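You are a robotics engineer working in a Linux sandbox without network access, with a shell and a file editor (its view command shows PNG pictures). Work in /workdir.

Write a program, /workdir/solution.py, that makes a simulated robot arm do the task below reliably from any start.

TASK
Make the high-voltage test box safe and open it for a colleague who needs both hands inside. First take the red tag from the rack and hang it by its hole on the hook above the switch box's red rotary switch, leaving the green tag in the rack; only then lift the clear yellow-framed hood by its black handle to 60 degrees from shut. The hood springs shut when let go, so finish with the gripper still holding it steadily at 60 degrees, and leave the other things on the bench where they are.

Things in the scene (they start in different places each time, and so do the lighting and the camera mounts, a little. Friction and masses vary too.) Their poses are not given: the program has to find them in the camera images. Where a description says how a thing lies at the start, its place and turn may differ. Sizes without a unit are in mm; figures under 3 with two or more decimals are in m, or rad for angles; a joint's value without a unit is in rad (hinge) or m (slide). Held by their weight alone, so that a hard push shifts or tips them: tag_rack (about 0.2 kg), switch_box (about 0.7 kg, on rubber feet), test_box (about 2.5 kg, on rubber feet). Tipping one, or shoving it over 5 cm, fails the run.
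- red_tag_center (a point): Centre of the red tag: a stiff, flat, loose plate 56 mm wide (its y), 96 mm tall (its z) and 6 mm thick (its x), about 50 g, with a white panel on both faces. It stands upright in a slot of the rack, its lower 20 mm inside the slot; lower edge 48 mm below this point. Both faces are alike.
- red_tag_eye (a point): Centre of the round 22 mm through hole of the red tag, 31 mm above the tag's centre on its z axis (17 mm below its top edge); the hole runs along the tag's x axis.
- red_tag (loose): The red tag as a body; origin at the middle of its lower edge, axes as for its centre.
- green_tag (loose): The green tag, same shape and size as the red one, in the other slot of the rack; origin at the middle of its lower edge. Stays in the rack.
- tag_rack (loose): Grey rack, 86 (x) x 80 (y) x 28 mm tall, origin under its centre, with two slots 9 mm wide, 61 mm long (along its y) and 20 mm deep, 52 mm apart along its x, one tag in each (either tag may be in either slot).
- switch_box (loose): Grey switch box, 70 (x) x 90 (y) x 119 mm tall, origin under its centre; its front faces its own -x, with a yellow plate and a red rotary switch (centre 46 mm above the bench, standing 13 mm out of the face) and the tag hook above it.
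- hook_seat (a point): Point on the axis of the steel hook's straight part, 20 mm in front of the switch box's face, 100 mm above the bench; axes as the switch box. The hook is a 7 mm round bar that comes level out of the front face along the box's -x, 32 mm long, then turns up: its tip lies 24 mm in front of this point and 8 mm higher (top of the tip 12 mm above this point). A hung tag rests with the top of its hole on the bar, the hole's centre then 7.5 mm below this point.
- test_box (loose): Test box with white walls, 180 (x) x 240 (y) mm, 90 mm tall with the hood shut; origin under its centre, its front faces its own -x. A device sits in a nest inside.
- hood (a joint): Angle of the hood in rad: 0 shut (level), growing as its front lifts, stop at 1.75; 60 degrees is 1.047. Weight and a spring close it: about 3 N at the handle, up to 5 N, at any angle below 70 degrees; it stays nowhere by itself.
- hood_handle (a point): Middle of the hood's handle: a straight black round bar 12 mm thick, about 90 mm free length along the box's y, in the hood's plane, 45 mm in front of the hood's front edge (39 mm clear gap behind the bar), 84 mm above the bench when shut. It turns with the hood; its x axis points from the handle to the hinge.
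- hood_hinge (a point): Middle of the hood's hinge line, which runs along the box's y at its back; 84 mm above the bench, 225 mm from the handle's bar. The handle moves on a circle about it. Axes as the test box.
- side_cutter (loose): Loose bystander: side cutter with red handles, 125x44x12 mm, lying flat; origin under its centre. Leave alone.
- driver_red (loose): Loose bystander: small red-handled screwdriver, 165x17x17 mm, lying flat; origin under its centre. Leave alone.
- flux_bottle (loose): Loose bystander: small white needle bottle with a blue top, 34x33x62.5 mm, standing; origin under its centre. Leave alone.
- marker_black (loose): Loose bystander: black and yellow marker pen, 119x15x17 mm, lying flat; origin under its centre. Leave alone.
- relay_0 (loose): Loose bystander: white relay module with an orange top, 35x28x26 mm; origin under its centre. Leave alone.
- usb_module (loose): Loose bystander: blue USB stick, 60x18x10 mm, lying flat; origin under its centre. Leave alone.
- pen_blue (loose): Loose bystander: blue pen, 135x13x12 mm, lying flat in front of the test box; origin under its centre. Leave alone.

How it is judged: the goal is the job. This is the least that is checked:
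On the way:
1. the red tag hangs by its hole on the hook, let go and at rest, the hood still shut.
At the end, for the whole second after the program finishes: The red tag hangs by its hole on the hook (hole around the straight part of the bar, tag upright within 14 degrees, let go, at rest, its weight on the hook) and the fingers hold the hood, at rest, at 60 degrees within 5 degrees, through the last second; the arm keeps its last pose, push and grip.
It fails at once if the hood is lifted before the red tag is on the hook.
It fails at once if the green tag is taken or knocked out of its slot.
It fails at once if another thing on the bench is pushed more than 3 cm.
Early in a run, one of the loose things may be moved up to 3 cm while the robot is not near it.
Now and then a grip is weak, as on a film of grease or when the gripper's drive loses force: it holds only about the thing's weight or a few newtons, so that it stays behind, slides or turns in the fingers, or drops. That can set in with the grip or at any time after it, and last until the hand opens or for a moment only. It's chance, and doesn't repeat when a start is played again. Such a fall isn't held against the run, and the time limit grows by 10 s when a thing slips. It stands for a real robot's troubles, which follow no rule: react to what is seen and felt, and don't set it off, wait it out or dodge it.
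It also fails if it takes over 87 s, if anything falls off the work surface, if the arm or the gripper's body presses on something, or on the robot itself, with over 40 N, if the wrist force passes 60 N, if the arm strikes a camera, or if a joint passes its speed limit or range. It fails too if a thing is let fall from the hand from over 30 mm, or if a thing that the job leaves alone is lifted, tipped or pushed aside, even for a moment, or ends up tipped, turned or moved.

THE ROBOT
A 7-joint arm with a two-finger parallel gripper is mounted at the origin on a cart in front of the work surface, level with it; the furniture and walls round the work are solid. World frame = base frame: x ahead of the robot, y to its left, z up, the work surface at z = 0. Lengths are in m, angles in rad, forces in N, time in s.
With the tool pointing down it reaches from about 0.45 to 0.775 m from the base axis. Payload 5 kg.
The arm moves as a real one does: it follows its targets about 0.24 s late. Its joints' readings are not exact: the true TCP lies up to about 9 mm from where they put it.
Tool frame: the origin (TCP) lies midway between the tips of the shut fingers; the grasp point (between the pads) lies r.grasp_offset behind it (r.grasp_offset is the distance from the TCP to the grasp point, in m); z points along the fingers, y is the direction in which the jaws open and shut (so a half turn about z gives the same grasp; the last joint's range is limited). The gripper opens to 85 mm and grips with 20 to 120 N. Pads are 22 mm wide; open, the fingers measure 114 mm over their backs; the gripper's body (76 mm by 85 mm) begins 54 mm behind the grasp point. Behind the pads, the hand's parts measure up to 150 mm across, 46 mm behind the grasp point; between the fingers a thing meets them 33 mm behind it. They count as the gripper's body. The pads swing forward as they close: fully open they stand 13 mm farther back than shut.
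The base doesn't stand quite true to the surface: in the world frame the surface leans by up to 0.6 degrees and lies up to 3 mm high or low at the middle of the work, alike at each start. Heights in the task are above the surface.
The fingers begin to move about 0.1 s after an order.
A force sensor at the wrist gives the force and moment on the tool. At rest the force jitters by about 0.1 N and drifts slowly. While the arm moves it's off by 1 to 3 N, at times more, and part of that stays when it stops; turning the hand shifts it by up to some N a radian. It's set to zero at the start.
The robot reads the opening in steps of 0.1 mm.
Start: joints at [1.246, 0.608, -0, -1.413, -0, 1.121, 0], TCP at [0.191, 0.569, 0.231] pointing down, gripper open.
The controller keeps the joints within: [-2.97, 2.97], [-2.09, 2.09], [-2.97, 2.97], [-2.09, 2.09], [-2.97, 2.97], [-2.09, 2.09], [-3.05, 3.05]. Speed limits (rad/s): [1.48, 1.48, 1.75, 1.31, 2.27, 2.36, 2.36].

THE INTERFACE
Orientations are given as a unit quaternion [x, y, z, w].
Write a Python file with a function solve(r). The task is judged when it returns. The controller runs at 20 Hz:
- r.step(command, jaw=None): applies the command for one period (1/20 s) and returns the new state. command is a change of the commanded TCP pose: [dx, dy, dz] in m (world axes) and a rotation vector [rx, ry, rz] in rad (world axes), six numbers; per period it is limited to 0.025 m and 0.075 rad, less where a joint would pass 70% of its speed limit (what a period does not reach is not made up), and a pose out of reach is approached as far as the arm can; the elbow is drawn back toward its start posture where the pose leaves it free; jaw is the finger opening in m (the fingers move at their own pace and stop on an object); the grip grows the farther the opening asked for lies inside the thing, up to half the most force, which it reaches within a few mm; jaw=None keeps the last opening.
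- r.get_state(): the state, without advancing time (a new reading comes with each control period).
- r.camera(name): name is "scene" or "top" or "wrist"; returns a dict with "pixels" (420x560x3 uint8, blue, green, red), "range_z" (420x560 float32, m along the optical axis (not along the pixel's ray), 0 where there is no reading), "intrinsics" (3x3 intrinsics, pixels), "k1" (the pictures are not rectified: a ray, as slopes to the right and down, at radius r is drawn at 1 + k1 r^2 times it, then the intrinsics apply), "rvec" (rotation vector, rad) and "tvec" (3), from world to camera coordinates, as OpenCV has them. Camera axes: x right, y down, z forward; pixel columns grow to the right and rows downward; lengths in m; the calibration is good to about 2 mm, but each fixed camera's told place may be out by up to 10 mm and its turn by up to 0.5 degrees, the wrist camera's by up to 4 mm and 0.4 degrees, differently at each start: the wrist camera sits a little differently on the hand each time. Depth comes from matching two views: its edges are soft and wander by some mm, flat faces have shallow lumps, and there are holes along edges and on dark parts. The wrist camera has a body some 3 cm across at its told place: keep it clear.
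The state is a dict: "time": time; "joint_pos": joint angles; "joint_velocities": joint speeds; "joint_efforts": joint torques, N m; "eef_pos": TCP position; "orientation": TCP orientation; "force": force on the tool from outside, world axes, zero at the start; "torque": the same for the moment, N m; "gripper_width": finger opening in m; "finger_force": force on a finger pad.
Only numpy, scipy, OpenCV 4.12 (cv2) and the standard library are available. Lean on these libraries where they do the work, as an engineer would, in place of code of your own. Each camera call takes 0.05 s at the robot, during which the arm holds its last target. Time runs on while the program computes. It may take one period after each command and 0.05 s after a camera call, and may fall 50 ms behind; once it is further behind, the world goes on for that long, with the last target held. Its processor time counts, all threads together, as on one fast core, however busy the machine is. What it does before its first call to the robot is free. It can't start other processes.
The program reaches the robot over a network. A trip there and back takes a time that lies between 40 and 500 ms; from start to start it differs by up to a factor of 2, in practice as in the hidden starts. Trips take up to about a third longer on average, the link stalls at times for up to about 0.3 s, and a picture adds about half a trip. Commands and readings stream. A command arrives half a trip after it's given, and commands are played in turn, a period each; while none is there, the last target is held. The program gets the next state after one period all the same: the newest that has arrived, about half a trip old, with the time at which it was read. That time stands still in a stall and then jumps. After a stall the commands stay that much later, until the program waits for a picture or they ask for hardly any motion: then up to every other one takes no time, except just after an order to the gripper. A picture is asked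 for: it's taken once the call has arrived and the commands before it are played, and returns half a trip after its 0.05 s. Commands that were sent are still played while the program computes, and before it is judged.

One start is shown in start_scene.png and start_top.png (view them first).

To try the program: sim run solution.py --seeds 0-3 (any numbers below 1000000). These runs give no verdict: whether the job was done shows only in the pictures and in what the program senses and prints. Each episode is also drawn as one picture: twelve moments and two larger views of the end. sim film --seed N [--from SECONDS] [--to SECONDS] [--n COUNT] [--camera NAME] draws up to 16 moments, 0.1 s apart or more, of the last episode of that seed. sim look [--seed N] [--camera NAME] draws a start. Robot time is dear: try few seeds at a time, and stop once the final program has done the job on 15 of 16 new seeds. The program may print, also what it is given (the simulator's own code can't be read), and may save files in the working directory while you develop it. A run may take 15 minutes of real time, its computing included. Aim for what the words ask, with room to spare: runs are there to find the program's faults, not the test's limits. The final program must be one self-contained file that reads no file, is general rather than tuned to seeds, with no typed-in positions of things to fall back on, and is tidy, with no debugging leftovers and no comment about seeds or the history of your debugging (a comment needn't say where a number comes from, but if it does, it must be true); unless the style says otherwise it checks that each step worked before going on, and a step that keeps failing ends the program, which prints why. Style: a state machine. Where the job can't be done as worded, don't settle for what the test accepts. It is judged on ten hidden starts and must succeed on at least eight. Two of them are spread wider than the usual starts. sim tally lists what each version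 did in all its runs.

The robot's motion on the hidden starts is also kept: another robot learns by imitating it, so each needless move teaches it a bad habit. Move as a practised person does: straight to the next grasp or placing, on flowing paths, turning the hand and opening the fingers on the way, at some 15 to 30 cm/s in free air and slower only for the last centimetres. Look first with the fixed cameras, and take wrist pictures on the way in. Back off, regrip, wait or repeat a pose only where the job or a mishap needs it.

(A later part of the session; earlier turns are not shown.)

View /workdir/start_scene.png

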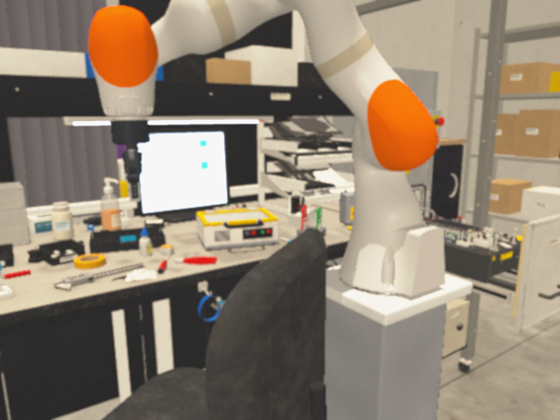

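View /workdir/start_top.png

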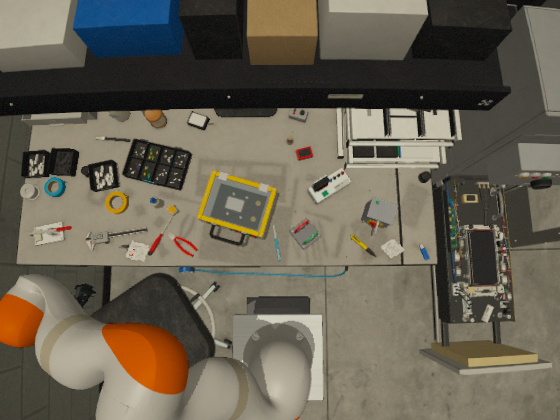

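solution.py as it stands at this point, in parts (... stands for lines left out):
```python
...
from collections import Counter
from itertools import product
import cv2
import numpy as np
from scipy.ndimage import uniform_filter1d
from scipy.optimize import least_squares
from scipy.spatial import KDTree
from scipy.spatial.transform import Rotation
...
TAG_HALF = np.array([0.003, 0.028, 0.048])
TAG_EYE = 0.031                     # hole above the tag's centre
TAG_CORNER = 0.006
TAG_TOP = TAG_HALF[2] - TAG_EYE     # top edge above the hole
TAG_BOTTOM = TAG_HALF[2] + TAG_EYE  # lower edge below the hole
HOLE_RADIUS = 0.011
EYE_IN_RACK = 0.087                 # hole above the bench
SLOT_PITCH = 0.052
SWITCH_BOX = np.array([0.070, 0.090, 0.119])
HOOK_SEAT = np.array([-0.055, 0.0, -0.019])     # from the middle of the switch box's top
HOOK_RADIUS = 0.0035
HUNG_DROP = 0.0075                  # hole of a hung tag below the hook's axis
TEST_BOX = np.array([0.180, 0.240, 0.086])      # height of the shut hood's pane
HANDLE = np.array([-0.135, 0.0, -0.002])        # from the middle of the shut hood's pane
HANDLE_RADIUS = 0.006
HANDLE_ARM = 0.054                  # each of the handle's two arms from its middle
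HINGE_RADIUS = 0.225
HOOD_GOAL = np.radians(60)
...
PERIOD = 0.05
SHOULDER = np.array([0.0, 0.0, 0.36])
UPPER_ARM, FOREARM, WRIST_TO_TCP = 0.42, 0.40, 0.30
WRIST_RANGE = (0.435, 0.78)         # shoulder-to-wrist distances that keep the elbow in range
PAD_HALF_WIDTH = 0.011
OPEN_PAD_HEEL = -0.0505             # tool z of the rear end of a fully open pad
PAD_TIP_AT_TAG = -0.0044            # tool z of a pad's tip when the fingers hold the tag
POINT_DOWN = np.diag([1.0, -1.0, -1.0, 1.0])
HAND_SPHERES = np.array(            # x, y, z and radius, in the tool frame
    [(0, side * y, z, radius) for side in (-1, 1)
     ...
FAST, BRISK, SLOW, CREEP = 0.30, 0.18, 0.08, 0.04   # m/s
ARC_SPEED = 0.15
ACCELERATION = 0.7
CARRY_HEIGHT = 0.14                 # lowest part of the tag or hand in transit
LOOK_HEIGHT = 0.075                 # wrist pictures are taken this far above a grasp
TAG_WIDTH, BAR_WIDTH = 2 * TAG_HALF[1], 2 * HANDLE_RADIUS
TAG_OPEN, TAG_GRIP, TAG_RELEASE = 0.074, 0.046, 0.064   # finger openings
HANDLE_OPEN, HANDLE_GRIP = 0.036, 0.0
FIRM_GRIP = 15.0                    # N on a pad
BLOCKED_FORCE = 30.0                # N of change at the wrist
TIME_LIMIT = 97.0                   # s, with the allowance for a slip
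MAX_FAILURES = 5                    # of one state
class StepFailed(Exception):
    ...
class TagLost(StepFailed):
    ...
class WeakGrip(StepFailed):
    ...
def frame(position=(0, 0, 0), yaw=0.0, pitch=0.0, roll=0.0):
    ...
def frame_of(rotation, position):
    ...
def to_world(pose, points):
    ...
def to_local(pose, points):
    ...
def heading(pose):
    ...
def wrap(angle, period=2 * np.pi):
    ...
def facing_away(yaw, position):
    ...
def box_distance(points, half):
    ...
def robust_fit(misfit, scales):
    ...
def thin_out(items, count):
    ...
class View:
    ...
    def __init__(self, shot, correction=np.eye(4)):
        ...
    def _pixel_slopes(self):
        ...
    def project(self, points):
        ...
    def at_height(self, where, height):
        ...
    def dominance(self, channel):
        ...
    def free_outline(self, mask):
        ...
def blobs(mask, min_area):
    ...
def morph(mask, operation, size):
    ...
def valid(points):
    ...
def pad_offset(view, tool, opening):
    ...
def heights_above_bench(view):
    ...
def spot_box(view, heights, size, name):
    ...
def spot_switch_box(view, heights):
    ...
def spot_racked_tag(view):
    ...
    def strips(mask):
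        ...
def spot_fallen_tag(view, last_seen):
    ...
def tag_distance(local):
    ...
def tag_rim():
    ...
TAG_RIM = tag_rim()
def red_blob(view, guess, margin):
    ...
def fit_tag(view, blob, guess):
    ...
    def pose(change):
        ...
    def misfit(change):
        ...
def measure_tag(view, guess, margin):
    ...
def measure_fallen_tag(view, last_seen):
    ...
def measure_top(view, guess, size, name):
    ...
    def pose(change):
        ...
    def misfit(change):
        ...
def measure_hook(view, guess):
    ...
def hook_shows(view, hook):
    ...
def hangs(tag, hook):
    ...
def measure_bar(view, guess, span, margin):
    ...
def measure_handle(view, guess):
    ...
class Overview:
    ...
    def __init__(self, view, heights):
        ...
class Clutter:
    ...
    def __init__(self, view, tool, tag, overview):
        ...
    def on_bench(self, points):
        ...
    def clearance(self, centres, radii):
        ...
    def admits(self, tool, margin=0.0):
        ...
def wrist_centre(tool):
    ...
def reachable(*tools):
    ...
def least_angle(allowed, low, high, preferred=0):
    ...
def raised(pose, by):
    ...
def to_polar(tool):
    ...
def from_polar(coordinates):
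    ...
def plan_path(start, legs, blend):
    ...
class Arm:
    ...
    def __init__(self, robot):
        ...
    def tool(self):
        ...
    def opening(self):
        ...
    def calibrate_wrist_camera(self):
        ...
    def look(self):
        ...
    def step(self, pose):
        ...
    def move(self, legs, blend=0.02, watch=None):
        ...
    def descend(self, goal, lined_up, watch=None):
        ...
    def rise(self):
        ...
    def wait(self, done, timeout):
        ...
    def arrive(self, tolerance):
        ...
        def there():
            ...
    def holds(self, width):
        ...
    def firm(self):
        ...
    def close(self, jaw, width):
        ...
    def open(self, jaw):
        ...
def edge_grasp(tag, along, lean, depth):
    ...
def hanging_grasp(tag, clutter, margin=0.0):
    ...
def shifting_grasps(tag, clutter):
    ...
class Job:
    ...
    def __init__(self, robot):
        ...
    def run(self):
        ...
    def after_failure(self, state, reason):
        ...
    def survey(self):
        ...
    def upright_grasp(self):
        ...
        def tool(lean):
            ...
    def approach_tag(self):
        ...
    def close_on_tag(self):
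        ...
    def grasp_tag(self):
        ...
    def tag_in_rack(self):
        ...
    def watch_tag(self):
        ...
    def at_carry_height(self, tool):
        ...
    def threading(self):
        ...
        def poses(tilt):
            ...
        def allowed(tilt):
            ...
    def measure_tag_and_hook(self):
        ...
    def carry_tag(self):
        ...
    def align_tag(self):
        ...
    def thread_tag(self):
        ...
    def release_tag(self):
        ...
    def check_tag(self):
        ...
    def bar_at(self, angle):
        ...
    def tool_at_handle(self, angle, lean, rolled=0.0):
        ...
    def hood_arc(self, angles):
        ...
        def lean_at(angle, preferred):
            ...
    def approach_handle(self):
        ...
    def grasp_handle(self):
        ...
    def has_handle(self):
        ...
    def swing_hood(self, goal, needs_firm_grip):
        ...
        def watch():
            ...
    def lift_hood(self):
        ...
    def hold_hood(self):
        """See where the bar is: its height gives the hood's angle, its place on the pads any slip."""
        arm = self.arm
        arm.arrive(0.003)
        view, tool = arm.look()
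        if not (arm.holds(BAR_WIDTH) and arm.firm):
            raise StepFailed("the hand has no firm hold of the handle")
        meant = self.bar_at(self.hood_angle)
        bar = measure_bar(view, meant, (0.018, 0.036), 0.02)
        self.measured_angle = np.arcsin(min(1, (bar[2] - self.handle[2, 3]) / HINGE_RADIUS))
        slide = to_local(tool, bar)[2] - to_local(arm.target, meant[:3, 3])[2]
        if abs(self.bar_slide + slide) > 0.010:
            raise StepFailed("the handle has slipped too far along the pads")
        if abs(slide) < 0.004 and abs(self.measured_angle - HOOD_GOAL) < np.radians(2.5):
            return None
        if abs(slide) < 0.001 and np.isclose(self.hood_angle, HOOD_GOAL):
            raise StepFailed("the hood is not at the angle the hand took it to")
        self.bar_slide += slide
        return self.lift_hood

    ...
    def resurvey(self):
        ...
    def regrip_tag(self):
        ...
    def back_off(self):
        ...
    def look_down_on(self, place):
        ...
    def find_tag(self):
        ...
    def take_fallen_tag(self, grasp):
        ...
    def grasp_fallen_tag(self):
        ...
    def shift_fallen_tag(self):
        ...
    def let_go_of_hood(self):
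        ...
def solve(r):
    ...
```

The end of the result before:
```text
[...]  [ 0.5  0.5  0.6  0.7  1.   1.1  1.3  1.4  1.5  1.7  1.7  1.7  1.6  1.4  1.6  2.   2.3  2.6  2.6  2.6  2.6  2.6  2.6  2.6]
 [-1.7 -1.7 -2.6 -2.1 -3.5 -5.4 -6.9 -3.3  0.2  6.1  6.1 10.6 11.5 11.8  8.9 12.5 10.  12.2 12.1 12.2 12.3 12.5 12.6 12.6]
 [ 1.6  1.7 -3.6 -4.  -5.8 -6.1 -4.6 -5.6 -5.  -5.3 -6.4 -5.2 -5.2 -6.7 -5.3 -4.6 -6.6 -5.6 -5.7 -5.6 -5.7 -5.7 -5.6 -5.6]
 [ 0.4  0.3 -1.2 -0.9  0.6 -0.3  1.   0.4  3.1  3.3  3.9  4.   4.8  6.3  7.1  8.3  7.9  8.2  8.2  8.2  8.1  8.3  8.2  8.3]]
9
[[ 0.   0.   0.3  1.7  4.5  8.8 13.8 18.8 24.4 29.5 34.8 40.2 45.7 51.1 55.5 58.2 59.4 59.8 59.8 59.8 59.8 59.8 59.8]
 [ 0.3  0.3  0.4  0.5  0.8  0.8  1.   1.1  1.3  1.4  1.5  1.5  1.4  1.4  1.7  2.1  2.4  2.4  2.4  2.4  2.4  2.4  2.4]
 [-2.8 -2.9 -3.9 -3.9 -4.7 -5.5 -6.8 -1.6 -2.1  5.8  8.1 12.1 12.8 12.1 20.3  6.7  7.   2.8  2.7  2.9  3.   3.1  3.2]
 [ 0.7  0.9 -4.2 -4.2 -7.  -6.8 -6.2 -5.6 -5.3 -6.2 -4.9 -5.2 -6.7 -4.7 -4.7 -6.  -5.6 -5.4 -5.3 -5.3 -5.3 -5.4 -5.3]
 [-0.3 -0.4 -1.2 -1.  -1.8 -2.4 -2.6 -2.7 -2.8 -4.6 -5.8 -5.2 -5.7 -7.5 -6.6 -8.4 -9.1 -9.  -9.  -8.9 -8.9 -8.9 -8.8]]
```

```bash
cd /workdir; python3 - <<'E'
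s=open('solution.py').read()
a="""        self.measured_angle = np.arcsin(min(1, (bar[2] - self.handle[2, 3]) / HINGE_RADIUS))
"""
assert a in s
s=s.replace(a,"""        back, _, up = to_local(self.handle, bar)
        self.measured_angle = np.arctan2(up, HINGE_RADIUS - back)
""").replace("See where the bar is: its height gives the hood's angle, its place on the pads any slip.","See where the bar is: its place on the arc gives the hood's angle, its place on the pads any slip.")
open('solution.py','w').write(s)
E
cd dev; cat > mk.sh <<'E'
# mk.sh name state n jaw [state n jaw]
f=$1; shift
cat > /workdir/dev/f_$f.py <<X
A="$*".split()
def FAULT(s,jaw):
    for st,n,w in zip(A[::3],A[1::3],A[2::3]):
        if s.name==st and s.count[st]==1 and int(n)<=s.n<int(n)+7: return float(w)
    return jaw
exec(open('/workdir/dev/run.py').read())
X
E
sh mk.sh a carry_tag 24 0.06 lift_hood 18 0.03; sh mk.sh b align_tag 8 0.06 lift_hood 3 0.0125; cd ..; sim run dev/f_a.py --seeds 10-11; sim run dev/f_b.py --seeds 12-13
```

```text
seed 10: stopped at 22.33 s: the force at the wrist passed 60 N (22.33 s, 0.06 s of it while the program computed)
  peaks (forces smoothed over 0.04 s; joint_speed as a share of its limit): {'wrist_N': 60.08, 'joint_speed': 0.33}
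  printed:
      0.0 survey 
      4.4 approach_tag dF[2.6 2.8 2.1] w74.0 ff0 q4 -1.74 tag[ 495.1 -159.8   85.1   -4.     1.     0.1]
      6.0 grasp_tag dF[ 1.2  2.2 13.5] w54.9 ff61 q4 -1.77
      6.3 carry_tag dF[ 1.8  0.7 14.4] w55.7 ff12 q4 -1.77
    6.3 s, carry_tag failed: the grip on the tag went weak
      7.7 regrip_tag dF[ 0.6  1.8 13.2] w54.9 ff61 q4 -1.77
      9.3 carry_tag dF[ 2.6  3.3 16.4] w54.9 ff63 q4 -1.80
     10.5 align_tag dF[2.9 1.7 1.4] w54.9 ff63 q4 -1.89
     12.5 thread_tag dF[1.4 0.8 1.3] w54.9 ff63 q4 -1.90 rel[-5.4  0.3 -3.9  0.3  0.7 -0.6] hook[ 441.5 -270.1   98.2  -39.3]
     13.4 release_tag dF[0.3 0.5 0.7] w64.0 ff0 q4 -1.79
     13.8 check_tag  rel[-4.8  0.1 -8.4  0.1  0.8  0.6] hook[ 441.7 -270.1   98.2  -39.6]
     16.5 approach_handle dF[5.6 2.4 2.8] w36.0 ff0 q4 -1.80 handle[455.6 193.5  83.5  -5.8]
     18.0 grasp_handle dF[6.3 1.1 3. ] w10.6 ff46 q4 -1.85
     19.2 lift_hood dF[4.7 2.1 9.1] w13.7 ff2 q4 -1.87
    19.2 s, lift_hood failed: the grip on the handle went weak
     20.1 hold_hood dF[19.1  1.7 10. ] w9.1 ff60 q4 -1.85
    20.1 s, hold_hood failed: the handle has slipped too far along the pads
     22.2 let_go_of_hood dF[27.2  4.5 43.8] w9.1 ff68 q4 -1.87
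seed 11: ran (16.14 s, 0.63 s of it while the program computed)
  peaks (forces smoothed over 0.04 s; joint_speed as a share of its limit): {'wrist_N': 19.48, 'joint_speed': 0.34}
  printed:
      0.0 survey 
      4.9 approach_tag dF[2.9 2.9 2.5] w74.0 ff0 q4 -1.74 tag[ 444.2 -289.    84.6  -24.    -0.    -0.1]
      6.3 grasp_tag dF[ 2.   1.2 26.8] w55.0 ff59 q4 -1.77
      7.7 carry_tag dF[ 3.   2.2 18.9] w54.8 ff63 q4 -1.74
      8.3 align_tag dF[0.7 1.1 1.2] w46.3 ff0 q4 -1.53
    8.3 s, align_tag failed: the tag slipped out of the fingers
      9.8 find_tag dF[0.9 1.8 1.2] w74.0 ff0 q4 -1.56 tag[ 371.9 -488.3    1.3  -65.3   89.6   68.8]
      9.8 shift_fallen_tag 
    9.8 s, shift_fallen_tag failed: there is no room to take hold of the fallen tag
     11.5 find_tag dF[1.6 1.5 1.3] w74.0 ff0 q4 -1.58 tag[ 370.6 -488.9   -0.2  -69.    89.6   64.7]
     11.5 shift_fallen_tag 
    11.5 s, shift_fallen_tag failed: there is no room to take hold of the fallen tag
     11.9 find_tag dF[0. 0. 0.] w74.0 ff0 q4 -1.47 tag[ 370.6 -488.7   -0.3  -95.8   89.9   38.4]
     11.9 shift_fallen_tag 
    11.9 s, shift_fallen_tag failed: there is no room to take hold of the fallen tag
     12.4 find_tag dF[0. 0. 0.] w74.0 ff0 q4 -1.47 tag[ 370.6 -488.7   -0.4  -75.9   89.5   57.9]
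     12.4 shift_fallen_tag 
    12.4 s, shift_fallen_tag failed: there is no room to take hold of the fallen tag
     12.8 find_tag dF[0. 0. 0.] w74.0 ff0 q4 -1.47 tag[ 370.6 -488.6   -0.5  -42.4   89.8   91.3]
     12.8 shift_fallen_tag 
    12.8 s, shift_fallen_tag failed: there is no room to take hold of the fallen tag
    Giving up: shift_fallen_tag failed 5 times
    end w 0.074044 ff 0 [-1.2  2.9 -0. ] 0.0
    saved 10
seed 10 drawn, picture: /workdir/pics/film_27_10.png
seed 11 drawn, picture: /workdir/pics/film_27_11.png
2 run
seed 12: stopped at 23.07 s: the force at the wrist passed 60 N (23.07 s, 0.23 s of it while the program computed)
  peaks (forces smoothed over 0.04 s; joint_speed as a share of its limit): {'wrist_N': 60.17, 'joint_speed': 0.46}
  printed:
      0.0 survey 
      4.5 approach_tag dF[2.8 3.7 2.5] w74.0 ff0 q4 -1.90 tag[ 425.2 -180.8   84.5  -30.7    0.5   -0. ]
      5.9 grasp_tag dF[ 2.2  1.7 22.5] w55.0 ff58 q4 -1.95
      7.7 carry_tag dF[ 4.4  1.9 23.5] w54.8 ff63 q4 -1.95
      9.0 align_tag dF[1.  1.2 1.5] w46.3 ff0 q4 -1.50
    9.0 s, align_tag failed: the tag slipped out of the fingers
     11.0 find_tag dF[2.1 1.5 1.7] w74.0 ff0 q4 -1.47 tag[ 506.4 -358.4   76.3  -44.8   -0.3    0.2]
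     12.8 grasp_tag dF[ 2.1  1.2 12.5] w54.9 ff61 q4 -1.48
     13.7 back_off dF[ 2.5  1.2 14.2] w54.9 ff63 q4 -1.44
     15.6 thread_tag dF[1.  0.6 0.9] w54.9 ff63 q4 -1.44 rel[-5.9 -0.5 -3.7  0.2  0.2  0.5] hook[ 534.1 -378.2   98.7  -30.2]
     16.5 release_tag dF[0.9 0.6 1. ] w64.0 ff0 q4 -1.30
     16.7 check_tag  rel[-4.5 -0.3 -8.7  0.7 -0.4 -0.5] hook[ 534.2 -378.3   98.9  -30.3]
     19.5 approach_handle dF[2.9 2.6 2. ] w36.0 ff0 q4 -1.86 handle[447.  158.1  82.9   3.5]
     21.1 grasp_handle dF[2.  1.6 2.3] w10.2 ff58 q4 -1.91
     21.4 lift_hood dF[1.4 1.  4.5] w11.6 ff7 q4 -1.91
    21.4 s, lift_hood failed: the grip on the handle went weak
     22.1 hold_hood dF[10.3  1.7  3.2] w9.4 ff58 q4 -1.93
    22.1 s, hold_hood failed: the handle has slipped too far along the pads
     23.0 let_go_of_hood dF[14.8  4.4 60. ] w9.4 ff66 q4 -1.93
seed 13: stopped at 17.09 s: the arm or the gripper's body pressed on something with over 40 N (arm wrist2 on overhead_shelf_c1) (17.09 s, 0.17 s of it while the program computed)
  peaks (forces smoothed over 0.04 s; joint_speed as a share of its limit): {'wrist_N': 20.07, 'joint_speed': 0.43}
  printed:
      0.0 survey 
      4.7 approach_tag dF[3.  4.1 2.8] w74.0 ff0 q4 -1.76 tag[ 435.2 -266.6   83.6    8.7    0.6   -0.6]
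      6.1 grasp_tag dF[ 1.6  4.  18.7] w55.0 ff59 q4 -1.80
      7.7 carry_tag dF[ 3.2  4.6 19.6] w54.9 ff63 q4 -1.80
      9.1 align_tag dF[2.8 0.9 2.3] w57.6 ff0 q4 -1.54
      9.3 thread_tag  rel[-39.5   0.1  42.3   0.   -0.   -0. ] hook[ 536.3 -322.2   98.8  -38.1]
    9.3 s, thread_tag failed: the tag slipped out of the fingers
     11.4 find_tag dF[1.3 1.5 2.7] w74.0 ff0 q4 -1.56 tag[ 505.3 -297.7  141.1  -38.1   -0.    -0. ]
    11.4 s, find_tag failed: no red tag lies under the wrist camera
     14.2 resurvey dF[4.8 2.1 3.4] w74.0 ff0 q4 -1.71
     17.0 find_tag dF[3.2 1.9 1.9] w74.0 ff0 q4 -1.72 tag[ 753.7 -100.5   19.5    0.     0.     0. ]
seed 12 drawn, picture: /workdir/pics/film_29_12.png
seed 13 drawn, picture: /workdir/pics/film_29_13.png
2 run
```

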